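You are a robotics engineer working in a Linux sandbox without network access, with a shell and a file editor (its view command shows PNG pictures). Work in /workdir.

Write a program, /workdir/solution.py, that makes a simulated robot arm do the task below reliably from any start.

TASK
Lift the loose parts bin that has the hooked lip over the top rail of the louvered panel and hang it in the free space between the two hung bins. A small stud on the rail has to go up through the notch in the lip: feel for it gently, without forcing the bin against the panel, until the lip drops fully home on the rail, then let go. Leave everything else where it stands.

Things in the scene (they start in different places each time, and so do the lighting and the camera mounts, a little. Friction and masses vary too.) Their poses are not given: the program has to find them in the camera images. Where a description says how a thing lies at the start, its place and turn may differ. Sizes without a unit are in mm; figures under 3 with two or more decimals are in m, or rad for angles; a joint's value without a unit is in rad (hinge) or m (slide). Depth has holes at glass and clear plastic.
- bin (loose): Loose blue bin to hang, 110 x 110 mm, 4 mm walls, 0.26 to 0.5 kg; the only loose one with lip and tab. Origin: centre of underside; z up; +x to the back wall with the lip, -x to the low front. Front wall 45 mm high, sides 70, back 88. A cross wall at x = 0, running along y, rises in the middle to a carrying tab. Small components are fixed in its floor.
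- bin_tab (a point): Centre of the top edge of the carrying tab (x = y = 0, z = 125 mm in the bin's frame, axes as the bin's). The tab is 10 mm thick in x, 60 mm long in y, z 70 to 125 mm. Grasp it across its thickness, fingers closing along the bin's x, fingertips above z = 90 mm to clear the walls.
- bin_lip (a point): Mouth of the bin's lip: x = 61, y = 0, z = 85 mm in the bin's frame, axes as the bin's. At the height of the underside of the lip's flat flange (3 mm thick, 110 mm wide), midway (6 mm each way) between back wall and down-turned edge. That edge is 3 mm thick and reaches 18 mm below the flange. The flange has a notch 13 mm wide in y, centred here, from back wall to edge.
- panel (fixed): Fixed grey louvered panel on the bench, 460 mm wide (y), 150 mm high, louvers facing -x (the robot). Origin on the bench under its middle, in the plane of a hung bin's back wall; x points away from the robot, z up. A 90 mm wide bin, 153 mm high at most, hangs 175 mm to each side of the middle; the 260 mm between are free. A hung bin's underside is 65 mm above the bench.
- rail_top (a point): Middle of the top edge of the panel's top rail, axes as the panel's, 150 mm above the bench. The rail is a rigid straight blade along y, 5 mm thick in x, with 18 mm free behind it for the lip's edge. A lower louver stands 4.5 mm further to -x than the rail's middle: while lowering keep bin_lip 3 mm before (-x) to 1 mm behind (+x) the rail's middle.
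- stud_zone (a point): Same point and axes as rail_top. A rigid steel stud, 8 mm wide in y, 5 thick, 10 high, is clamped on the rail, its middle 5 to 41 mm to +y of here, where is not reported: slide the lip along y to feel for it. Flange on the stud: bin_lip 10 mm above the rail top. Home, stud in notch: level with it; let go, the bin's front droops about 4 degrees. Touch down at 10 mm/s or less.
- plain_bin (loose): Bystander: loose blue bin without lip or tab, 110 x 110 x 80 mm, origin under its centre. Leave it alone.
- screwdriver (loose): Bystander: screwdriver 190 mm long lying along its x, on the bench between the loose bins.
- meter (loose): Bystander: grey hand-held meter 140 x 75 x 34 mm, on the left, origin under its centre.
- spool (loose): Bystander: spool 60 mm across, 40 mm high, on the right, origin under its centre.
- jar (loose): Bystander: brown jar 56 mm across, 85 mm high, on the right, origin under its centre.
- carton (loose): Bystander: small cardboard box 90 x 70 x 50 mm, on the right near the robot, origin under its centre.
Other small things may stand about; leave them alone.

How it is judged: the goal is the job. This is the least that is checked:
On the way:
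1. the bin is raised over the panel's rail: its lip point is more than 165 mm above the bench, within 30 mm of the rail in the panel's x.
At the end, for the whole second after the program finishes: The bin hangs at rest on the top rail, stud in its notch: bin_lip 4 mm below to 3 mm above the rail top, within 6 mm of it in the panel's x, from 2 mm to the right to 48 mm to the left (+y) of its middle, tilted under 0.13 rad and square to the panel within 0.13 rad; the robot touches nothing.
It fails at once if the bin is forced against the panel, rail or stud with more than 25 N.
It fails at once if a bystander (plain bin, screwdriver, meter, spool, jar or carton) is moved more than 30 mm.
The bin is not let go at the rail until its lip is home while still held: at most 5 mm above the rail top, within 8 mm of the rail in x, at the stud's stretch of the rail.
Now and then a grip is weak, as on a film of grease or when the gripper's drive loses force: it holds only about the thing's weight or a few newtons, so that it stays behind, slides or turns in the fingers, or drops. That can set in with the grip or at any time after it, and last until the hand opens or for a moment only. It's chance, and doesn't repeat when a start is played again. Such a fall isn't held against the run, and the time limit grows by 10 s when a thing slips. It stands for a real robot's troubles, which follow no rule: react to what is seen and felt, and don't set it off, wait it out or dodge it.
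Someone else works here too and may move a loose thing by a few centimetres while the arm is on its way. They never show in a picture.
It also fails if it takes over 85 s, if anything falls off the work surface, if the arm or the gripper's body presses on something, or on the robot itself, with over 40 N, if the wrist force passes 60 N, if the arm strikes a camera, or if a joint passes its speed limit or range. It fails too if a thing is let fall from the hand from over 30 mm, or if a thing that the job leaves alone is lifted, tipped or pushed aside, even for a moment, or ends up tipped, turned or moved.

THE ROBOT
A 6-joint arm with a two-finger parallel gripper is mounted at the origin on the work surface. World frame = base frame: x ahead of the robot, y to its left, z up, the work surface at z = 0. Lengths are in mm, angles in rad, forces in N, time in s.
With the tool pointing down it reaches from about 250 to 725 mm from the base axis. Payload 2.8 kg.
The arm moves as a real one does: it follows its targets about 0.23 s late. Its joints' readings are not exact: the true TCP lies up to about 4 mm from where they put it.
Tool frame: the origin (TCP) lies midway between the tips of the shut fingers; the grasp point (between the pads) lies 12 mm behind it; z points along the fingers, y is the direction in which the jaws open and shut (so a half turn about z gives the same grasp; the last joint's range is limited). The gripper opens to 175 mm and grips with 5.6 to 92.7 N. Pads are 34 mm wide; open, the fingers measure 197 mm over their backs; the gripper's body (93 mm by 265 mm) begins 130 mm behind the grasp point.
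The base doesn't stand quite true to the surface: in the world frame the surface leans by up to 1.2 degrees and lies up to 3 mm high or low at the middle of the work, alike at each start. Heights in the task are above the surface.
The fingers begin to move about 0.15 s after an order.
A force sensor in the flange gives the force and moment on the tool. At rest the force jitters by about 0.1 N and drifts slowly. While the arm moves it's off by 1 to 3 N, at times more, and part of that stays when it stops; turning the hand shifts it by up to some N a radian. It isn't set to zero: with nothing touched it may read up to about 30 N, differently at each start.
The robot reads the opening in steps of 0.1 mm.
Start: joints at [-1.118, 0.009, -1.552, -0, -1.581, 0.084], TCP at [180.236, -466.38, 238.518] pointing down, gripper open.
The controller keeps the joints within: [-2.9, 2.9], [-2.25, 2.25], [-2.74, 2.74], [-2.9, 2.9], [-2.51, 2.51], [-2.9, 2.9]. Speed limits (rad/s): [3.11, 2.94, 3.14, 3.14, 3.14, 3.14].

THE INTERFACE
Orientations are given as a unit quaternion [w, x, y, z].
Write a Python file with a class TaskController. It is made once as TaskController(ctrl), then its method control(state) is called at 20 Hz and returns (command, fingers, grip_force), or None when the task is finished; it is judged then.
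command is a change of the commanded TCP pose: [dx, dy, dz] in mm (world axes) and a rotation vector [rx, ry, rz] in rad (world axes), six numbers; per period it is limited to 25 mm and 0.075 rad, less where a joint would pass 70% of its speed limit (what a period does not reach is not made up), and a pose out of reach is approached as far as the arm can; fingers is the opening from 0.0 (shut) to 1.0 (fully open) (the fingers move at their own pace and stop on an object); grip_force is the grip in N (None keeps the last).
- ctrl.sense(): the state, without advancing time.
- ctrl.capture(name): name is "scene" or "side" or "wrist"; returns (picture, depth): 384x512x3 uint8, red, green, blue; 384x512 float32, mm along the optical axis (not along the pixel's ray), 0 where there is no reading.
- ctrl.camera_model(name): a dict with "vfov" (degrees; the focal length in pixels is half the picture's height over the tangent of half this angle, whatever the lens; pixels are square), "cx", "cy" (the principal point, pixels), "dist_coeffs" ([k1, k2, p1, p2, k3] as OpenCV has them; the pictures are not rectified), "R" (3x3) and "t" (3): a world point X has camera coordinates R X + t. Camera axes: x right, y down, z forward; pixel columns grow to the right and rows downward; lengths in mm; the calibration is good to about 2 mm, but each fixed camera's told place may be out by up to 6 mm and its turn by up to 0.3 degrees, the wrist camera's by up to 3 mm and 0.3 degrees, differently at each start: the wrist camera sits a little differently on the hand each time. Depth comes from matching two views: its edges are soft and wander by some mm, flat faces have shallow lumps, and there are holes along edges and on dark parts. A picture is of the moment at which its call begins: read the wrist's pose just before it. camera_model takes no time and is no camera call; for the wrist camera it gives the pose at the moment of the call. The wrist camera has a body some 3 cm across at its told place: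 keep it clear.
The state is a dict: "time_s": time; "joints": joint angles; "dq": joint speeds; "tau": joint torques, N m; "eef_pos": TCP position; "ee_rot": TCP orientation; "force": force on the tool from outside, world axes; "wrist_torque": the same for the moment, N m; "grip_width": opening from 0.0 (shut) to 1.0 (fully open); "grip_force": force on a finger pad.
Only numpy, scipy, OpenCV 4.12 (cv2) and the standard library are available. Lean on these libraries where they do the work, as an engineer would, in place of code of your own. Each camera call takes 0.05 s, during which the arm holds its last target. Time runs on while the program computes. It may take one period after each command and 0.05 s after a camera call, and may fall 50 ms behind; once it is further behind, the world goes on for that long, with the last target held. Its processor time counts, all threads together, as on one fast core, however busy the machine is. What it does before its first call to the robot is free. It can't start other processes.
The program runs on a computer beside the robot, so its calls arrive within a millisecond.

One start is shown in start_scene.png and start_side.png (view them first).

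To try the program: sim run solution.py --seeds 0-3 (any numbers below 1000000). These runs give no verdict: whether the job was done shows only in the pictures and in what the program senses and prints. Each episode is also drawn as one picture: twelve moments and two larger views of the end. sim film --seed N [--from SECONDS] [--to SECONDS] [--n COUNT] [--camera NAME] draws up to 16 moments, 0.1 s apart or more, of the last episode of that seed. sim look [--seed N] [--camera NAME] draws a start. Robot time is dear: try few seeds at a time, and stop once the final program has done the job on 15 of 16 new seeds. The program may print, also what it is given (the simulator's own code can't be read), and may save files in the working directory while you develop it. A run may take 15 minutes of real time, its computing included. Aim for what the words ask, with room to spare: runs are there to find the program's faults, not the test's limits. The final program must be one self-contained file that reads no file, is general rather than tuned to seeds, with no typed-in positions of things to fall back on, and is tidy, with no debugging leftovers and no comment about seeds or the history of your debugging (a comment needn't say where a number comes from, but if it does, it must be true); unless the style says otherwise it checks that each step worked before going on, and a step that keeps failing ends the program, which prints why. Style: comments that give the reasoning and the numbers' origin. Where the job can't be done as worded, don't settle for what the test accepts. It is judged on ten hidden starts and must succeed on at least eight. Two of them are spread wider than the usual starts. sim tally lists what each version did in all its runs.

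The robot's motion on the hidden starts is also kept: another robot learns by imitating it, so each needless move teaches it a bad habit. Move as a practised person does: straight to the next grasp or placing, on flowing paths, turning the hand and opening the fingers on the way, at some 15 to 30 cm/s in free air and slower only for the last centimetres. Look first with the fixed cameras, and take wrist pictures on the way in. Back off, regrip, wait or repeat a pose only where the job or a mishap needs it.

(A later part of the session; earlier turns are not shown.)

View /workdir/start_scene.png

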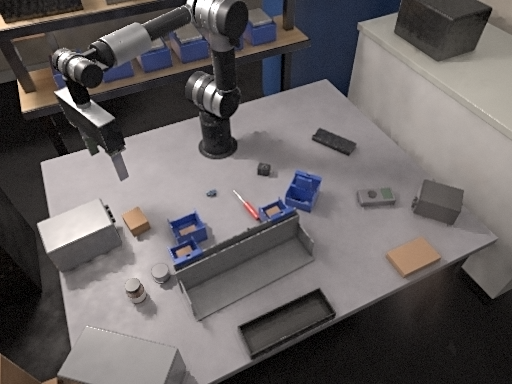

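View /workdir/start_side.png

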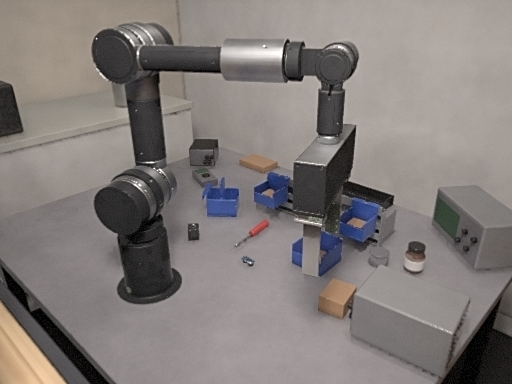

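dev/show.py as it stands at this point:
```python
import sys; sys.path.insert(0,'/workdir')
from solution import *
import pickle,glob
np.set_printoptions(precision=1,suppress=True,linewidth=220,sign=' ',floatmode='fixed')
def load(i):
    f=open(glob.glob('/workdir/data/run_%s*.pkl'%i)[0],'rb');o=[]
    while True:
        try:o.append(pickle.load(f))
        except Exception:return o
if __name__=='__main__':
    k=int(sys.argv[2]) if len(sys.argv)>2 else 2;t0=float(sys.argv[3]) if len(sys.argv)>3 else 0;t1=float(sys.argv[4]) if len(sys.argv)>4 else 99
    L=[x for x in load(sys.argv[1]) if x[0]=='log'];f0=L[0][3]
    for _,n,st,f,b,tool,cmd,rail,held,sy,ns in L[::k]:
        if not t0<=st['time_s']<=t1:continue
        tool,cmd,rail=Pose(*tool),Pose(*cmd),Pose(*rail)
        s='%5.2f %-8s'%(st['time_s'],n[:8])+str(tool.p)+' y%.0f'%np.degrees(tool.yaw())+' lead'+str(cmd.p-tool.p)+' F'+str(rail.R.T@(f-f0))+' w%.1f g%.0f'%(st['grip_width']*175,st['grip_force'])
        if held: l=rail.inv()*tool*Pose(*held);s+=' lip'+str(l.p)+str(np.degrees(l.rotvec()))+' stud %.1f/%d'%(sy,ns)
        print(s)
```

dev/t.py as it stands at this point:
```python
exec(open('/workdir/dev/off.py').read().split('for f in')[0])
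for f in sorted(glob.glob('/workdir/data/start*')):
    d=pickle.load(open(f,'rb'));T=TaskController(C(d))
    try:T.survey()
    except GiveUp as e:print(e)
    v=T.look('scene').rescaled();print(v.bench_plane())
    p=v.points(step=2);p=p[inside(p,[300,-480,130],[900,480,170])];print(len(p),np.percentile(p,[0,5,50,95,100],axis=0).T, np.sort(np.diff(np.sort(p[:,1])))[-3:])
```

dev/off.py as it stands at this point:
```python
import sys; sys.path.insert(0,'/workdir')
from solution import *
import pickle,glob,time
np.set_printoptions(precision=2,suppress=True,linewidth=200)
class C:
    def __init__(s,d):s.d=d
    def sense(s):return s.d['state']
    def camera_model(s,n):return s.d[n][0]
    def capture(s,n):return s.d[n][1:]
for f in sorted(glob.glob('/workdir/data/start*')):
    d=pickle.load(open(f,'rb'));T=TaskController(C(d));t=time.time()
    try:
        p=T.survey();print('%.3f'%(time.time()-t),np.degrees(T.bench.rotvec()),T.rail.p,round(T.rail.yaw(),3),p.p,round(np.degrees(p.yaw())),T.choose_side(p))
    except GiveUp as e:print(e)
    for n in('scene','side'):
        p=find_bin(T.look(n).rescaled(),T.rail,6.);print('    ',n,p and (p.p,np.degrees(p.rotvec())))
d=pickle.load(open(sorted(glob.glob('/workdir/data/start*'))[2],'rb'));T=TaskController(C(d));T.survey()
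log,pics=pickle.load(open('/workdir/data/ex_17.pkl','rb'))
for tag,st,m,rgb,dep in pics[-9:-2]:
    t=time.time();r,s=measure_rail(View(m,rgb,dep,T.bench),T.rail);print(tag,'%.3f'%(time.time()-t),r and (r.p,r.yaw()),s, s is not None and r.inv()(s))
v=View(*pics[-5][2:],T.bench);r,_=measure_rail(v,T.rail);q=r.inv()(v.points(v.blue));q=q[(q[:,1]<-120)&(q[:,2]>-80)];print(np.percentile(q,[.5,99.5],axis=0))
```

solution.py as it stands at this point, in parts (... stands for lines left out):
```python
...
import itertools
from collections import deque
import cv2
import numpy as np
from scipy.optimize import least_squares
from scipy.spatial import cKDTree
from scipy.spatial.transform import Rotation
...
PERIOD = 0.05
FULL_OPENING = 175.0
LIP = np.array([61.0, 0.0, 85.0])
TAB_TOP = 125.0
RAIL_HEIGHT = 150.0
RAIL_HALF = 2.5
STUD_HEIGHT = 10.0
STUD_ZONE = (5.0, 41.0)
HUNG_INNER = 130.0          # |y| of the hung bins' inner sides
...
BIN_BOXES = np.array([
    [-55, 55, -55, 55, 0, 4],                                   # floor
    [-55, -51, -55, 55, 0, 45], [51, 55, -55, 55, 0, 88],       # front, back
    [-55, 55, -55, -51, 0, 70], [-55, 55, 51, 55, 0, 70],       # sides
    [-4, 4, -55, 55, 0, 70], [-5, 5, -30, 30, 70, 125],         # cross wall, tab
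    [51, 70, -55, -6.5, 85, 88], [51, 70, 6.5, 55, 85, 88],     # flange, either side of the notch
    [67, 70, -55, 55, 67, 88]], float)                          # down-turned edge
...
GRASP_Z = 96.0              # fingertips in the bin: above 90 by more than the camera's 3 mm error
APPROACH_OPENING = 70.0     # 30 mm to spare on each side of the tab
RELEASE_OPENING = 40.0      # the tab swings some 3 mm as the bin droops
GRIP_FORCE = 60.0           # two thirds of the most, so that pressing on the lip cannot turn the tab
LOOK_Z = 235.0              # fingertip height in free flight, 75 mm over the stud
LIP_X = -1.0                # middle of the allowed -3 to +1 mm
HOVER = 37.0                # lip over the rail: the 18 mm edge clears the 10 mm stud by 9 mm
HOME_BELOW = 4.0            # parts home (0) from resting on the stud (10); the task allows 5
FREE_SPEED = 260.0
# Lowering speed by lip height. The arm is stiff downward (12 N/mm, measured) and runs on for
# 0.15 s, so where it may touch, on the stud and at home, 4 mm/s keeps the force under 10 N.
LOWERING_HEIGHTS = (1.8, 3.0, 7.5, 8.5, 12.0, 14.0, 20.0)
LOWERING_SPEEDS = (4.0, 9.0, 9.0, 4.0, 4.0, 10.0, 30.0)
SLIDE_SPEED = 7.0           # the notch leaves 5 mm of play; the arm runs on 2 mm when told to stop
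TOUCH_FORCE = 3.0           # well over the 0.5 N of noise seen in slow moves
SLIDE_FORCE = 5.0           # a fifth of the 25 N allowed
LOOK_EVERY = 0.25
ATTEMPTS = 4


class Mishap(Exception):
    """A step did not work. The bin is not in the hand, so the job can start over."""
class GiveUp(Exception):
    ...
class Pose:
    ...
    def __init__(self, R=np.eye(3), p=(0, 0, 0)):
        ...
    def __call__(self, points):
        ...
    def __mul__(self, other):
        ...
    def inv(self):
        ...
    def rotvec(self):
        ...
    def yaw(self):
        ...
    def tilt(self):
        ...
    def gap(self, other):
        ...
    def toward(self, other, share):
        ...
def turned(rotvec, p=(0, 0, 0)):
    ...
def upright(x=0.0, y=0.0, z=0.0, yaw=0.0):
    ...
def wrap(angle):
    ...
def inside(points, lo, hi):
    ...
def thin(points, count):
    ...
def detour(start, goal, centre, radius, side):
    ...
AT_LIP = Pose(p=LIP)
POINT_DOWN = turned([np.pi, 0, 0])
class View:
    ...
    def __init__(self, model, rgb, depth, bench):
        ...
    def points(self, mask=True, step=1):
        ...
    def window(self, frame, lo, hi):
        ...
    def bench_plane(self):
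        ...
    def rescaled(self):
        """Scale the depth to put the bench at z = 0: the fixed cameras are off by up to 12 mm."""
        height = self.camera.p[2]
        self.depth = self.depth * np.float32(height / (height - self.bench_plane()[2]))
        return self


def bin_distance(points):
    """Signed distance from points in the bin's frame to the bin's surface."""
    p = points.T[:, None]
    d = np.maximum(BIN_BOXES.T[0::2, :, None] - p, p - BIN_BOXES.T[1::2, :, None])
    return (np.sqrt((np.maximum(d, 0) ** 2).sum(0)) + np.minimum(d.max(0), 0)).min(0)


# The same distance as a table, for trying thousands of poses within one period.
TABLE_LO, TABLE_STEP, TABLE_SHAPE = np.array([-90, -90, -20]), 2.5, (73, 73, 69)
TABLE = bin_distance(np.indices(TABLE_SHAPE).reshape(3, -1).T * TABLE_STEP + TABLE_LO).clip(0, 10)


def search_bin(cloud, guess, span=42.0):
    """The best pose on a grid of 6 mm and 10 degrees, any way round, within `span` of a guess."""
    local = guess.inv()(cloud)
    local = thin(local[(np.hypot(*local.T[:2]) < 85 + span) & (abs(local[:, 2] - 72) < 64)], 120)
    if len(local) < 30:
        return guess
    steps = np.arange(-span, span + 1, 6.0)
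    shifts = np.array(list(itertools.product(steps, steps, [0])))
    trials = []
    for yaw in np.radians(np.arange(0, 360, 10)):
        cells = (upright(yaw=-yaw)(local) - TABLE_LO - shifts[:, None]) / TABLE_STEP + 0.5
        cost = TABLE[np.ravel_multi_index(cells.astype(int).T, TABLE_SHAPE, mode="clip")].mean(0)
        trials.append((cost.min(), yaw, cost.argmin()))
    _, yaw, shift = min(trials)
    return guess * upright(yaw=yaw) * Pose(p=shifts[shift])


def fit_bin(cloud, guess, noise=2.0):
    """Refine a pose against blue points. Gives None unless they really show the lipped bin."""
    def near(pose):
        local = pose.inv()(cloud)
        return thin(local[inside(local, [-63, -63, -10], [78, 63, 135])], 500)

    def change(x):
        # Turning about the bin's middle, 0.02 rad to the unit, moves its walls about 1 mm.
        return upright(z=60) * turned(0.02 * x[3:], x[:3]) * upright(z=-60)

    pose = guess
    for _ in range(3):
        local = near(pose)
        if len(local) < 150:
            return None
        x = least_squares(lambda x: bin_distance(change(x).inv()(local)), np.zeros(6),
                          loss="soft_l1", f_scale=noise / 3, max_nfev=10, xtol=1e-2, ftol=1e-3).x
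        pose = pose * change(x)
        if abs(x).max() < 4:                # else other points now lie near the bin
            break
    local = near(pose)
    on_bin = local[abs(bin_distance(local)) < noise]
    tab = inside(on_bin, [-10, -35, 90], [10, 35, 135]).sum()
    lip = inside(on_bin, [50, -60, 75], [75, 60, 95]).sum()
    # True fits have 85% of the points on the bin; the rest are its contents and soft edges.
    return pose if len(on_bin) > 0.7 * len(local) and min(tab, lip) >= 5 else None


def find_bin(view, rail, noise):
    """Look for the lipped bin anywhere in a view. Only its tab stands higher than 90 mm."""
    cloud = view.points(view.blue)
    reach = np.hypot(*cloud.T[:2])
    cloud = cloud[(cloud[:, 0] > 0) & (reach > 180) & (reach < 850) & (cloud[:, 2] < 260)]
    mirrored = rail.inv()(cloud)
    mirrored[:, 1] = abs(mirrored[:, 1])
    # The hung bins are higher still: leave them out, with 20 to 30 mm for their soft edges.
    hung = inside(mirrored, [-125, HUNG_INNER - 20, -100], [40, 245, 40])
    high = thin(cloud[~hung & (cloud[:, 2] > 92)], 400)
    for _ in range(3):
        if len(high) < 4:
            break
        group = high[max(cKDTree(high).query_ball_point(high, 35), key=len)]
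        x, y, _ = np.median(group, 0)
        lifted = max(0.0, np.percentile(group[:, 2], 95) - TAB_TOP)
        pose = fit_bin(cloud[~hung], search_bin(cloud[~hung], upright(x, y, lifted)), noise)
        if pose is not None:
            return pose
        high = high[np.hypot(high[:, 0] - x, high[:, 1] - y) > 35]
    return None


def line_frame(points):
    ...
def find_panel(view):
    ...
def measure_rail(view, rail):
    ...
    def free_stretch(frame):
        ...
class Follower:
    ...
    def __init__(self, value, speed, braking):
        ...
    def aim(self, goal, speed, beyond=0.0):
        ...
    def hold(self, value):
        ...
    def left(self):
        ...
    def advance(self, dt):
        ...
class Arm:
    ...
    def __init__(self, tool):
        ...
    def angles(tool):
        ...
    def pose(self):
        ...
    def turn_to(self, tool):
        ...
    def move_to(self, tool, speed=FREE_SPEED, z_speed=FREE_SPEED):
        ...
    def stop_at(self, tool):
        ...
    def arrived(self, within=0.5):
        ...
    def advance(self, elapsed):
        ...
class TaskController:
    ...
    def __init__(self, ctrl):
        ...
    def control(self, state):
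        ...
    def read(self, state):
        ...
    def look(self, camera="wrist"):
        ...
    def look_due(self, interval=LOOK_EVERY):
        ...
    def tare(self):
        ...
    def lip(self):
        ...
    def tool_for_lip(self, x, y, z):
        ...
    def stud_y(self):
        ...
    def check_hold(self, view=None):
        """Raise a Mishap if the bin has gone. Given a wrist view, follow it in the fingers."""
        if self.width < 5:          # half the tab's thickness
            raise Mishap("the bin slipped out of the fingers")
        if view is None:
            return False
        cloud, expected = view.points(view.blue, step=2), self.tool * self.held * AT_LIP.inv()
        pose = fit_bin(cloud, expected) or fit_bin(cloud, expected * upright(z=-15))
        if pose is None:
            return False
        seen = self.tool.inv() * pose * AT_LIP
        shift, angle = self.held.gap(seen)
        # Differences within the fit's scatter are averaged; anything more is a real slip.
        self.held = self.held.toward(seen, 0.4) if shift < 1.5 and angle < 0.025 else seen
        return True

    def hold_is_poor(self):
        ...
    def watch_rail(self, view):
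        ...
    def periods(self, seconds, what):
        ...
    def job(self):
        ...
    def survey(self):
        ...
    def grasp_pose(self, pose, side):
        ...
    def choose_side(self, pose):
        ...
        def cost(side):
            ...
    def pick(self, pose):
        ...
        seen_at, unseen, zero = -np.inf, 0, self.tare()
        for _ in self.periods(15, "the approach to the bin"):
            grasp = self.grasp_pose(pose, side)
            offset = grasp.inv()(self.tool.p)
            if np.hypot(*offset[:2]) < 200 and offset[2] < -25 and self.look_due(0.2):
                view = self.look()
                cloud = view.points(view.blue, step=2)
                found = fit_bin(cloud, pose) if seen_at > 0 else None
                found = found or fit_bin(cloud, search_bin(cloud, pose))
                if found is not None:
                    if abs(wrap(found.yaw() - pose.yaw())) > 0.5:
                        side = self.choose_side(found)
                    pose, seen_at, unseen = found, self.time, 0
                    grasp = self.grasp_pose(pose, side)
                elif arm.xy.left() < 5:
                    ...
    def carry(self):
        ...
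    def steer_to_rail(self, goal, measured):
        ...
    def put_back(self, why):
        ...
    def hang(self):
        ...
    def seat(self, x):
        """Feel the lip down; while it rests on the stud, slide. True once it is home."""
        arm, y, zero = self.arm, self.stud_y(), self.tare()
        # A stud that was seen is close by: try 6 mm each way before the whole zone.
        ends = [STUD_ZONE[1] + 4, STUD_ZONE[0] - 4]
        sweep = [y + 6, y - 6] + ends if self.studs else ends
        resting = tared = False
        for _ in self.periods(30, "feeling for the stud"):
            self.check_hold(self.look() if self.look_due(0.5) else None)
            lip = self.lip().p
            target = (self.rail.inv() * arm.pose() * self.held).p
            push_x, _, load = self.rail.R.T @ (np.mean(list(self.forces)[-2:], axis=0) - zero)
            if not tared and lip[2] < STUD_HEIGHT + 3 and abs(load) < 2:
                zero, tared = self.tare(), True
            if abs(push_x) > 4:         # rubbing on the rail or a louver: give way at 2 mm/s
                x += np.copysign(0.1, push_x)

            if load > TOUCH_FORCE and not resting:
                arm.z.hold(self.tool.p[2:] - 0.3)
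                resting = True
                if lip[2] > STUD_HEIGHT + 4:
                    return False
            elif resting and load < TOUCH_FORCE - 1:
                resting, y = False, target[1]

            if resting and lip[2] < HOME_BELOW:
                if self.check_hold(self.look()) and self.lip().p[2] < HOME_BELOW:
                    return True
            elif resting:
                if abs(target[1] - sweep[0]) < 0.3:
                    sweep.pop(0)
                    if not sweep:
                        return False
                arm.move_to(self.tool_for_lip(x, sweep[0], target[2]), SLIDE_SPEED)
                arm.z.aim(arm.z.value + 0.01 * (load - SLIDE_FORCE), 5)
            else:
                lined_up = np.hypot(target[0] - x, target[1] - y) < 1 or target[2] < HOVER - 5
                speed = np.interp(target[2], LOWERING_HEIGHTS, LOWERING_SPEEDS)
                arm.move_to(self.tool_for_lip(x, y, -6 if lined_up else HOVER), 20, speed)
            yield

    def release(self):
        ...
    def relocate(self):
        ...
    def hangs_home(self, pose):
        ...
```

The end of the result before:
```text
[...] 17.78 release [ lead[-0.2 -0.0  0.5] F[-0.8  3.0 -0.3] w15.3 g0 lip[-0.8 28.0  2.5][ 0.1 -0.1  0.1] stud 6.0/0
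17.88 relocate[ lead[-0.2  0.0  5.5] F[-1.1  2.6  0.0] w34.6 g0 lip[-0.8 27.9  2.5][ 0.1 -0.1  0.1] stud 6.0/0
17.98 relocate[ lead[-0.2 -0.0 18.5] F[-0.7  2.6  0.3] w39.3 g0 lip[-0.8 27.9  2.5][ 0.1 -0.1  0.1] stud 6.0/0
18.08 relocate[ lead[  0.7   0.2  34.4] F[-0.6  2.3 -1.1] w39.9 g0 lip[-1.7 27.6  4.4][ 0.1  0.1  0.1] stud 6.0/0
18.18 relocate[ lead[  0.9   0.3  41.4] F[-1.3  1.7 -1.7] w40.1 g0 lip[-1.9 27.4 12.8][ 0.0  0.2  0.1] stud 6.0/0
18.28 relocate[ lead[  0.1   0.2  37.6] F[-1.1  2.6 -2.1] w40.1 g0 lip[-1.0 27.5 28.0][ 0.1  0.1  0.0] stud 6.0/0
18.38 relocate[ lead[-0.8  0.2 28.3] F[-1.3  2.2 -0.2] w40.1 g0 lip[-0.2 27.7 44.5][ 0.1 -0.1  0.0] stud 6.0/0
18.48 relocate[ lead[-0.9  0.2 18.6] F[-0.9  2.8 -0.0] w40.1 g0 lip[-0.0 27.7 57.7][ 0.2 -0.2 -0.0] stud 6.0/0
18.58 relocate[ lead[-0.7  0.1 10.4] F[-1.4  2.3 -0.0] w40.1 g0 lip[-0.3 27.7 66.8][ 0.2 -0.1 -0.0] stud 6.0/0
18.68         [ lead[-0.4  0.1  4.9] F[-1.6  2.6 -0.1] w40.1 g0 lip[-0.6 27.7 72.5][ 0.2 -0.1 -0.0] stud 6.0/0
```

```bash
cd /workdir; cat > dev/t.py <<'E'
from show import *
np.set_printoptions(precision=2)
for i in sys.argv[1:]:
    D=load(i);last=None
    for x in D:
        if x[0]=='log':last=x;continue
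        if last is None or last[1] not in('carry','seat','relocate') or x[1]!='wrist':continue
        v=View(x[3],x[4],x[5],Pose(*last[4]));rail=Pose(*last[7]);tool=Pose(*last[5]);lip=rail.inv()*tool*Pose(*last[8])
        if lip.p[0]<-190:continue
        r,s=measure_rail(v,rail);F=Pose(*[y for y in D if y[0]=='log'][-1][7])
        q=F.inv()(v.points(v.blue));fl=q[inside(q,[-8,-200,-3],[6,200,10])&(abs(q[:,1])>133)]
        print('%.1f'%x[2]['time_s'],last[1],lip.p,'rail',r and ((F.inv()*r).p,'%.2f'%np.degrees((F.inv()*r).yaw())),'stud',None if s is None else F.inv()(s)[1].round(1),'flange',len(fl) and np.median(fl[:,2]).round(1),'bench',v.bench_plane()*[100,100,1])
E
cd dev; python3 t.py 1341_ | awk 'NR<14||NR%4==0'; python3 t.py 539_ | head -12; python3 t.py 44_ | head -12
```

```text
7.3 carry [-169.87  199.91   38.81] rail None stud None flange 1.6 bench [ 0.03  0.22 -6.21]
7.5 carry [-152.22  141.41   39.27] rail (array([ 1.56,  2.81, -0.39]), '-0.44') stud 28.3 flange 1.8 bench [ 0.07  0.22 -6.08]
7.7 carry [-145.02   87.99   43.23] rail (array([ 1.39,  2.90, -0.86]), '-0.20') stud 29.3 flange 2.2 bench [ 0.14  0.22 -5.91]
7.9 carry [-128.65   46.34   42.11] rail (array([ 0.64,  0.53, -0.57]), '0.02') stud 28.1 flange 1.6 bench [ 0.13  0.17 -5.81]
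8.1 carry [-103.92   21.49   40.63] rail (array([ 0.67,  0.58, -0.38]), '-0.16') stud 28.8 flange 1.7 bench [ 0.21  0.18 -5.51]
8.3 carry [-75.88  12.36  38.86] rail (array([ 0.37, -0.64, -0.25]), '0.05') stud 28.4 flange 1.8 bench [ 0.32  0.24 -5.26]
8.5 carry [-56.30   8.97  38.24] rail (array([ 0.43, -0.27, -0.15]), '-0.31') stud None flange 1.9 bench [ 0.38  0.32 -5.12]
8.7 carry [-48.53   6.57  37.35] rail (array([ 0.19,  0.02, -0.07]), '-0.01') stud None flange 1.8 bench [ 0.40  0.32 -5.03]
8.9 carry [-46.38   6.21  37.36] rail (array([ 0.22,  0.03,  0.14]), '0.21') stud 28.2 flange 1.8 bench [ 0.49  0.39 -4.97]
9.1 carry [-46.27   6.23  37.23] rail (array([ 0.23, -1.08,  0.13]), '-0.00') stud None flange 1.8 bench [ 0.40  0.23 -5.04]
9.3 carry [-46.17   6.75  37.13] rail (array([ 0.24, -0.49,  0.08]), '0.12') stud None flange 1.9 bench [ 0.41  0.30 -5.00]
9.5 carry [-46.01   5.87  37.10] rail (array([ 0.20, -0.55,  0.02]), '-0.05') stud 28.5 flange 2.0 bench [ 0.43  0.34 -5.00]
9.7 carry [-46.00   5.72  37.25] rail (array([ 0.14,  0.08,  0.11]), '0.14') stud 28.0 flange 1.8 bench [ 0.36  0.27 -5.09]
10.3 carry [-9.19  6.09 36.61] rail None stud None flange 2.1 bench [ 0.68  0.34 -4.66]
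12.3 seat [-0.69  5.76 12.35] rail None stud None flange 2.3 bench [ 0.75  0.25 -4.47]
14.3 seat [-1.60 20.20 13.09] rail None stud None flange 2.4 bench [ 0.80  0.37 -4.55]
16.3 seat [-0.51 27.79 11.73] rail None stud None flange 2.4 bench [ 0.91  0.37 -4.56]
18.7 relocate [-0.42 27.68 70.02] rail None stud None flange 2.0 bench [ 0.70  0.32 -4.80]
7.4 carry [-162.52  148.36   38.91] rail None stud None flange 1.6 bench [-0.56  0.39 -0.21]
7.6 carry [-148.03  104.71   39.07] rail None stud None flange 1.8 bench [-0.49  0.35  0.04]
7.8 carry [-135.30   65.71   38.96] rail (array([-0.16,  0.03, -0.29]), '-0.20') stud 7.6 flange 2.1 bench [-0.47  0.36  0.15]
8.0 carry [-108.05   30.19   39.07] rail (array([ 0.08,  0.21, -0.38]), '-0.24') stud 7.7 flange 2.1 bench [-0.49  0.33  0.34]
8.2 carry [-83.35  14.50  39.30] rail (array([-0.58, -0.08, -0.04]), '-0.43') stud 8.7 flange 2.4 bench [-0.43  0.36  0.62]
8.4 carry [-58.51  11.96  38.93] rail (array([-1.06, -0.67, -0.22]), '-0.52') stud 8.5 flange 2.7 bench [-0.45  0.33  0.80]
8.6 carry [-35.48  12.36  39.32] rail (array([ 0.52,  0.27,  0.13]), '0.30') stud 8.4 flange 2.9 bench [-0.41  0.38  0.97]
8.8 carry [-18.33  12.23  38.01] rail (array([ 0.03,  0.50,  0.28]), '-0.44') stud None flange 3.1 bench [-0.43  0.33  1.18]
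9.0 carry [-6.54 12.30 37.16] rail None stud None flange 3.1 bench [-0.42  0.38  1.19]
9.5 seat [-0.99 12.47 35.00] rail None stud None flange 3.1 bench [-0.39  0.31  1.39]
10.0 seat [-1.12 12.66 19.37] rail (array([-8.13, -0.22,  4.61]), '-5.25') stud 6.0 flange 3.1 bench [-0.39  0.31  1.32]
10.5 seat [-1.00 12.42 12.88] rail (array([-9.06, -0.15,  4.79]), '-5.70') stud None flange 3.1 bench [-0.40  0.32  1.30]
4.3 carry [  37.32 -306.84  -49.60] rail None stud None flange 0 bench [-0.69  0.53  3.25]
4.7 carry [  38.06 -306.64   14.53] rail None stud None flange 0 bench [-0.60  0.51  2.84]
5.1 carry [  -6.05 -292.72   37.81] rail None stud None flange 3.3 bench [-0.29  0.34  0.94]
5.5 carry [ -78.33 -275.67   39.90] rail None stud None flange 2.7 bench [-0.10 -0.19 -2.17]
5.9 carry [-130.20 -226.85   40.36] rail None stud None flange 2.2 bench [-0.16 -0.11 -2.63]
6.3 carry [-140.84 -146.61   40.41] rail None stud None flange 1.6 bench [-0.23  0.03 -2.76]
6.5 carry [-136.63 -102.19   39.29] rail (array([ 0.48,  0.49, -0.87]), '-0.57') stud None flange 1.6 bench [-0.26  0.03 -2.80]
6.7 carry [-124.66  -60.30   41.63] rail (array([-0.29,  1.32, -1.07]), '0.03') stud None flange 1.6 bench [-0.29  0.04 -2.88]
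6.9 carry [-118.46  -29.23   40.09] rail (array([-0.54, -0.63, -0.69]), '0.09') stud 27.6 flange 1.6 bench [-0.30  0.03 -2.87]
7.1 carry [-101.87   -7.83   39.16] rail (array([ 0.46,  0.12, -0.59]), '-0.45') stud 26.8 flange 1.8 bench [-0.31  0.05 -2.76]
7.3 carry [-82.78   3.54  38.27] rail (array([ 0.27, -0.15, -0.36]), '-0.38') stud 27.4 flange 1.9 bench [-0.30  0.03 -2.58]
7.5 carry [-64.31  12.61  37.87] rail (array([-0.12, -0.10, -0.33]), '0.02') stud 26.3 flange 2.1 bench [-0.32 -0.02 -2.42]
```

```bash
cd /workdir; cat > dev/t2.py <<'E'
from show import *
np.set_printoptions(precision=2)
ims=[]
for i in sys.argv[1:]:
    D=load(i);last=None
    for x in D:
        if x[0]=='log':last=x;continue
        if last and last[1]=='seat':k=(x,last)
    x,last=k
    v=View(x[3],x[4],x[5],Pose(*last[4]));rail=Pose(*last[7]);tool=Pose(*last[5]);lip=rail.inv()*tool*Pose(*last[8]);print(lip.p,Pose(*last[8]).p)
    row=[]
    q=rail.inv()(v.points());bl=v.blue[v.depth>0]
    im=np.zeros((500,1400,3),np.uint8)
    for z in (0,3):cv2.line(im,(0,250-10*z),(1400,250-10*z),(0,90,0))
    for p,b in zip(q[abs(q[:,0])<4],bl[abs(q[:,0])<4]):cv2.circle(im,(int(700+3*p[1]),int(250-10*p[2])),1,(255,100,0) if b else (255,255,255),-1)
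    c=cv2.resize(x[4][84:284,156:356,::-1],(500,500),interpolation=cv2.INTER_CUBIC)
    ims.append(np.hstack([im,c]))
cv2.imwrite('/workdir/pics/a.png',np.vstack(ims))
E
cd dev; python3 t2.py 1341_ 539_ 44_
```

View /workdir/pics/a.png

```text
[-1.08 27.90  2.94] [ -0.02 -62.41  11.75]
[-1.17  8.19 -0.29] [-0.59 60.39 11.79]
[-0.95 26.38 -0.46] [  0.13 -61.16  11.58]
```

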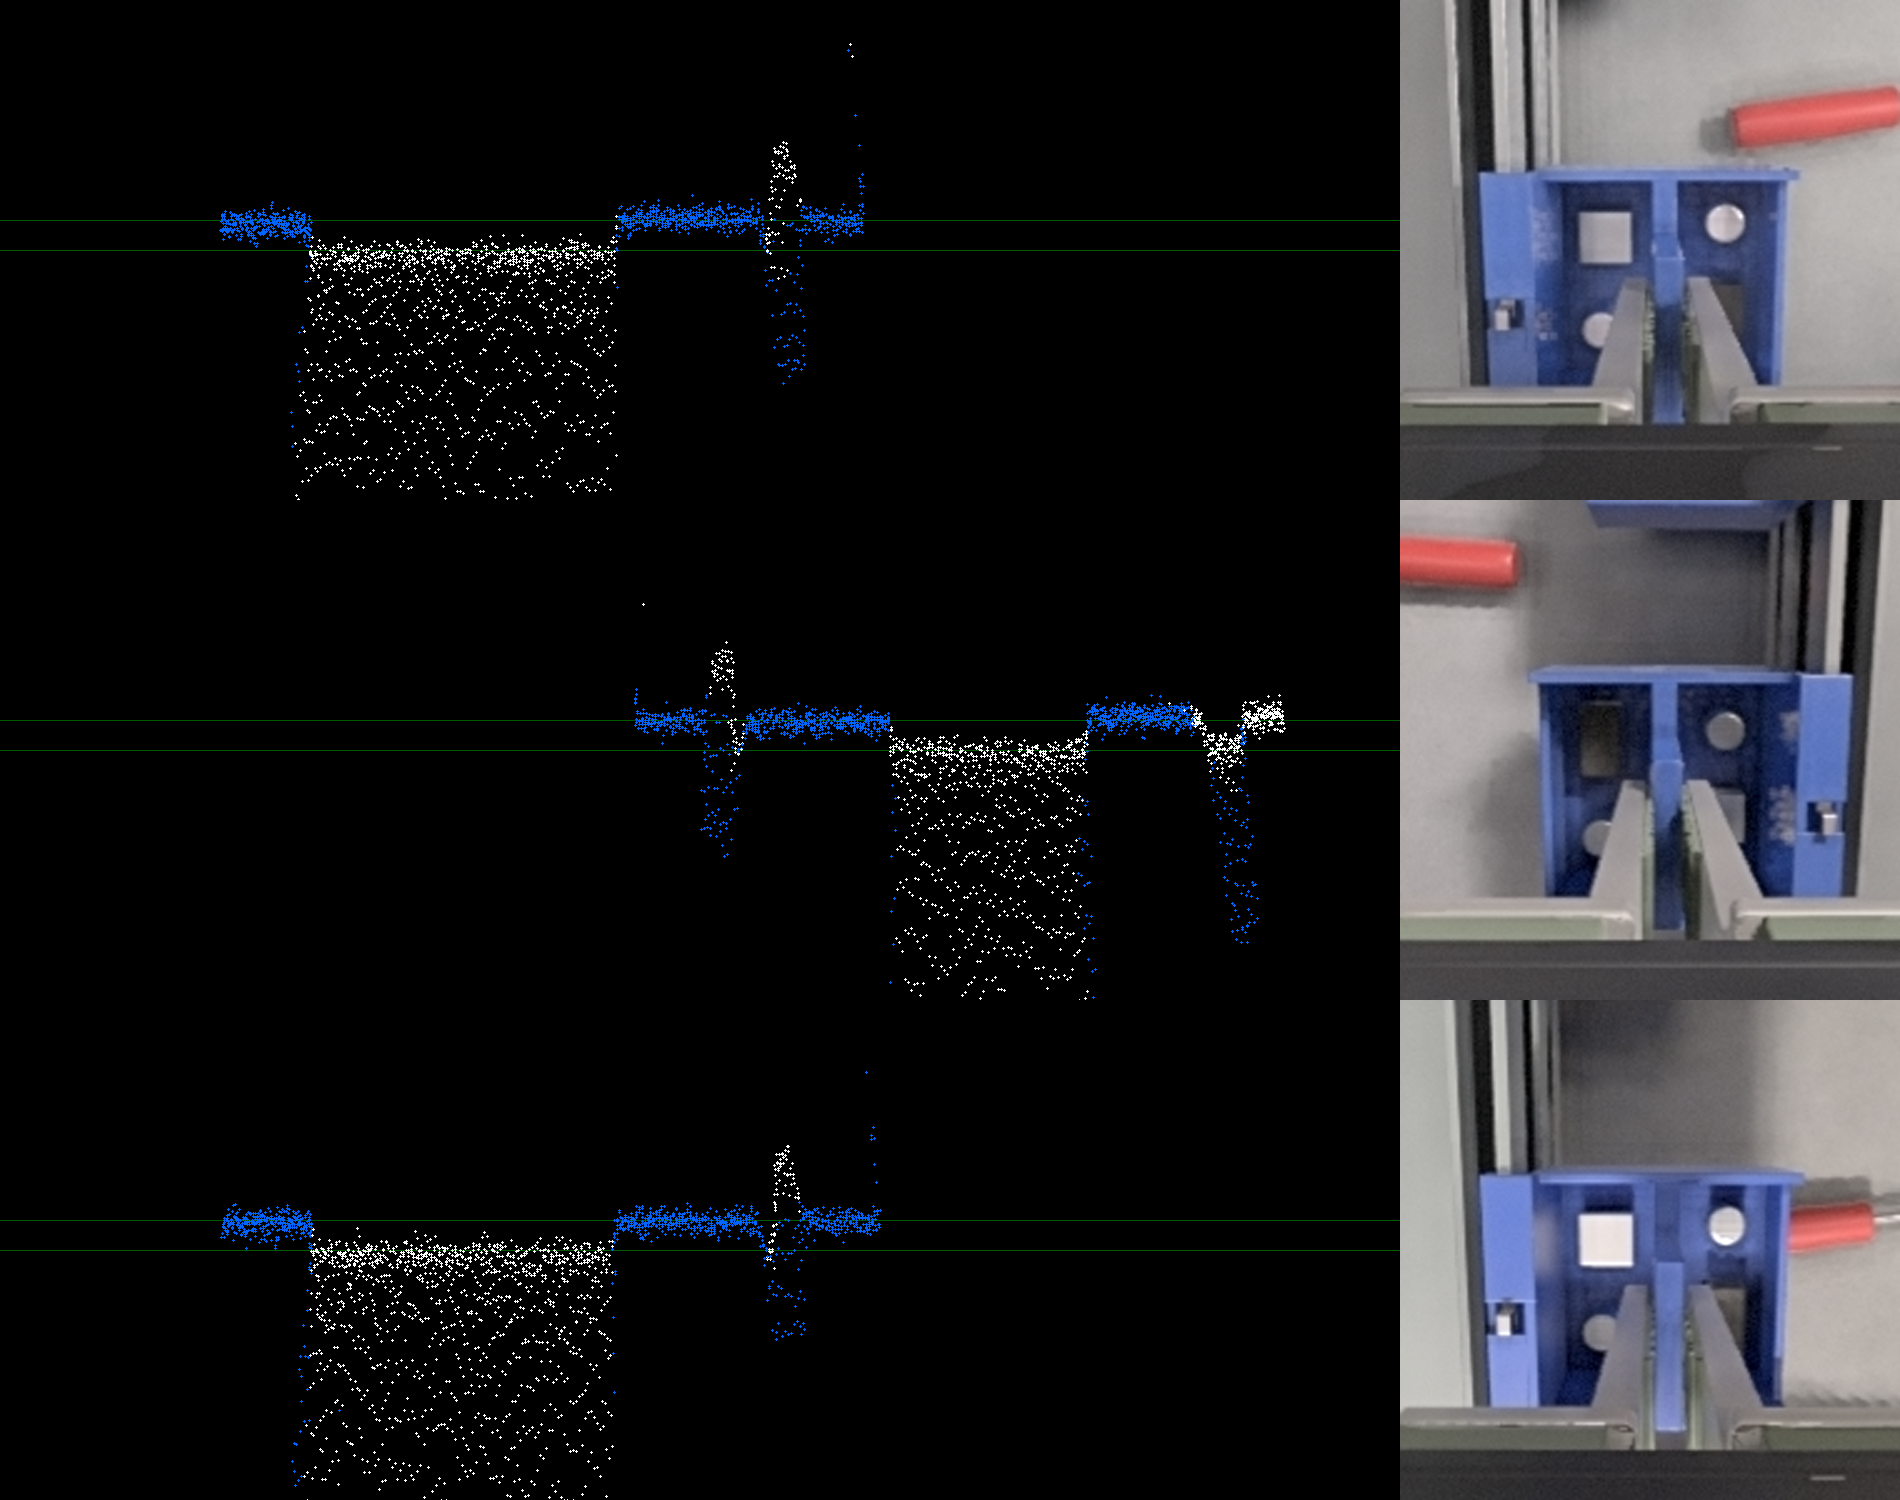

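```bash
cd /workdir; python3 - <<'E'
s=open('solution.py').read()
a=s.index('def bin_distance');b=s.index('def search_bin')
s=s[:a]+'''def offsets(points, boxes):
    """For each point, the vector to it from the nearest of the boxes."""
    p = points.T[:, None].astype(np.float32)
    bounds = boxes.T[..., None].astype(np.float32)
    d = p - np.minimum(np.maximum(p, bounds[0::2]), bounds[1::2])
    return d[:, (d * d).sum(0).argmin(0), np.arange(len(points))].T.astype(float)


def faces_toward(eye):
    """The bin's faces that look toward a camera, as flat boxes.

    Its walls are only 3 to 4 mm thick: a fit to all faces can settle on their hidden sides.
    """
    faces = []
    for box, axis, upper in itertools.product(BIN_BOXES, range(3), (False, True)):
        level = box[2 * axis + upper]
        if (eye[axis] > level) == upper:
            faces.append(box.copy())
            faces[-1][2 * axis:2 * axis + 2] = level
    return np.array(faces)


# Distance to the bin as a table, capped at 10 mm, for trying thousands of poses in one period.
TABLE_LO, TABLE_STEP, TABLE_SHAPE = np.array([-90, -90, -20]), 2.5, (73, 73, 69)
TABLE_POINTS = np.indices(TABLE_SHAPE).reshape(3, -1).T * TABLE_STEP + TABLE_LO
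TABLE = np.linalg.norm(offsets(TABLE_POINTS, BIN_BOXES), axis=1).clip(0, 10)


'''+s[b:]
a=s.index('def fit_bin');b=s.index('def find_bin')
s=s[:a]+'''def fit_bin(cloud, eye, guess, noise=2.0):
    """Refine a pose against blue points seen from `eye`. None unless they show the lipped bin."""
    middle, lever = np.array([0, 0, 60.0]), 50.0    # turns are in mm at this lever, about the middle

    def near(pose):
        local = pose.inv()(cloud)
        return thin(local[inside(local, [-63, -63, -10], [78, 63, 135])], 500)

    def change(x):
        return turned(x[3:] / lever, x[:3] + middle) * Pose(p=-middle)

    def distances(x):
        return np.linalg.norm(offsets(change(x)(local), faces), axis=1)

    def slopes(x):
        points = change(x)(local)
        normals = offsets(points, faces)
        normals /= np.linalg.norm(normals, axis=1, keepdims=True) + 1e-9
        return np.c_[normals, np.cross(points - middle, normals) / lever]

    pose = guess
    for _ in range(3):
        local, faces = near(pose), faces_toward(pose.inv()(eye))
        if len(local) < 150:
            return None
        x = least_squares(distances, np.zeros(6), slopes, x_scale=5.0, loss="soft_l1",
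                          f_scale=noise / 3, max_nfev=15, xtol=1e-2, ftol=1e-3).x
        pose = pose * change(x).inv()
        if abs(x).max() < 4:                # else other points now lie near the bin
            break
    local = near(pose)
    on_bin = local[np.linalg.norm(offsets(local, BIN_BOXES), axis=1) < noise]
    tab = inside(on_bin, [-10, -35, 90], [10, 35, 135]).sum()
    lip = inside(on_bin, [50, -60, 75], [75, 60, 95]).sum()
    # True fits have about 90% of the points on the bin; the rest are its contents and soft edges.
    return pose if len(on_bin) > 0.7 * len(local) and min(tab, lip) >= 5 else None


'''+s[b:]
s=s.replace("fit_bin(cloud[~hung], search_bin(cloud[~hung], upright(x, y, lifted)), noise)","fit_bin(cloud[~hung], view.camera.p, search_bin(cloud[~hung], upright(x, y, lifted)), noise)")
s=s.replace("fit_bin(cloud, expected)","fit_bin(cloud, view.camera.p, expected)").replace("fit_bin(cloud, expected *","fit_bin(cloud, view.camera.p, expected *").replace("fit_bin(cloud, pose)","fit_bin(cloud, view.camera.p, pose)").replace("fit_bin(cloud, search_bin","fit_bin(cloud, view.camera.p, search_bin")
s=s.replace("self.tool.p[2:] - 0.3","self.tool.p[2:]").replace("0.01 * (load - SLIDE_FORCE)","0.015 * (load - SLIDE_FORCE)").replace("SLIDE_FORCE = 5.0           # a fifth of the 25 N allowed","SLIDE_FORCE = 4.0           # about the bin's weight; 25 N is the limit")
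open('solution.py','w').write(s)
E
cat > dev/t3.py <<'E'
from show import *
import time
np.set_printoptions(precision=2)
rng=np.random.default_rng(0)
for i in sys.argv[1:]:
    D=load(i);last=None;K=[]
    for x in D:
        if x[0]=='log':last=x;continue
        if last and last[1] in('seat','carry'):K.append((x,last))
    for x,last in K[::len(K)//3]:
        b=Pose(*last[4]);v=View(x[3],x[4],x[5],b);tool=b.inv()*Pose(Rotation.from_quat(x[2]['ee_rot'],scalar_first=True).as_matrix(),x[2]['eef_pos']);g=tool*Pose(*last[8])*AT_LIP.inv();cl=v.points(v.blue,2);o=[];t=time.time()
        for sc in (1,1,1,1,3,3,3,3,6,6):
            p=fit_bin(cl,v.camera.p,g*upright(z=100)*turned(rng.normal(size=3)*.02*sc,rng.normal(size=3)*sc*1.3)*upright(z=-100))
            if p is not None:h=tool.inv()*p*AT_LIP;o.append(np.r_[h.p,np.degrees((g.inv()*p).rotvec())])
        print(i,len(o),'%.0f ms'%((time.time()-t)*100),np.median(o,0),np.ptp(o,axis=0))
E
cd dev; python3 t3.py 1341_ 539_ 44_; python3 off.py | head -18
```

```text
1341_ 10 17 ms [ -0.28 -61.91  14.84   0.11   0.22  -0.35] [ 0.17  0.09  0.05  0.25  0.08  0.25]
1341_ 10 17 ms [ -0.92 -61.67  14.72   0.31  -0.57   0.40] [ 0.44  0.22  0.24  0.11  0.32  0.22]
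1341_ 10 13 ms [ -0.37 -62.13  14.33   0.28  -0.83   0.27] [ 0.49  0.20  0.13  0.21  0.19  0.33]
1341_ 10 16 ms [  0.04 -61.92  14.47   0.40  -0.68   0.45] [ 0.49  0.22  0.31  0.26  0.19  0.15]
539_ 10 14 ms [-1.56 60.36 11.67 -0.17 -0.41 -0.50] [ 0.22  0.09  0.19  0.12  0.09  0.05]
539_ 10 14 ms [-1.07 60.31 11.83  0.14 -0.01  0.36] [ 0.21  0.24  0.20  0.27  0.11  0.15]
539_ 10 19 ms [-0.97 60.62 11.48  0.20 -0.23  0.16] [ 0.43  0.17  0.20  0.17  0.23  0.26]
44_ 10 19 ms [ -0.26 -60.94  11.54  -0.20   0.26  -0.47] [ 0.22  0.19  0.18  0.20  0.18  0.25]
44_ 10 19 ms [ -0.48 -60.88  11.49  -0.17  -0.06  -0.06] [ 0.49  0.18  0.18  0.40  0.14  0.17]
44_ 10 15 ms [ -0.83 -61.05  11.61   0.01   0.04   0.27] [ 0.18  0.22  0.21  0.12  0.07  0.25]
44_ 10 13 ms [ -0.12 -61.21  11.65  -0.07   0.08  -0.32] [ 0.48  0.13  0.23  0.24  0.17  0.20]
0.106 [-0.38 -0.93  0.  ] [645.18 -44.33 150.  ] 0.027 [352.14 299.54   0.  ] -54 1
     scene (array([352.14, 299.54,  -7.7 ]), array([ -3.64,  -2.46, -53.65]))
     side None
0.178 [-0.16 -0.74  0.  ] [685.78 -32.98 150.  ] -0.162 [411.02 176.1    0.  ] 74 -1
     scene None
     side (array([411.02, 176.1 ,   0.72]), array([ 1.37,  7.26, 73.85]))
0.097 [-0.2  -0.87  0.  ] [691.81  61.5  150.  ] 0.144 [ 408.03 -346.54    0.  ] 38 -1
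     scene (array([ 408.03, -346.54,   -2.98]), array([-3.34, -2.51, 38.26]))
     side (array([ 388.24, -359.88,   -4.65]), array([-3.1 ,  1.45, 39.81]))
0.100 [-0.17 -0.9  -0.  ] [568.21  26.53 150.  ] -0.124 [ 532.99 -322.95    0.  ] 67 -1
     scene (array([ 532.99, -322.95,    4.17]), array([ 2.46, -4.31, 67.18]))
     side None
0.068 [-0.22 -0.84 -0.  ] [686.2  -33.43 150.  ] -0.062 [464.82 143.31   0.  ] -34 -1
     scene (array([464.82, 143.31,  -6.49]), array([ -6.52,  -1.47, -33.87]))
     side (array([461.19, 156.79,   2.81]), array([  2.37,   6.01, -32.21]))
0.069 [-0.18 -0.81  0.  ] [674.02  58.14 150.  ] -0.123 [444.47 404.09   0.  ] 54 -1
     scene (array([444.47, 404.09,  12.1 ]), array([-5.16,  5.01, 54.14]))
     side (array([438.94, 402.08,  -7.42]), array([-3.92, -2.84, 50.75]))
```

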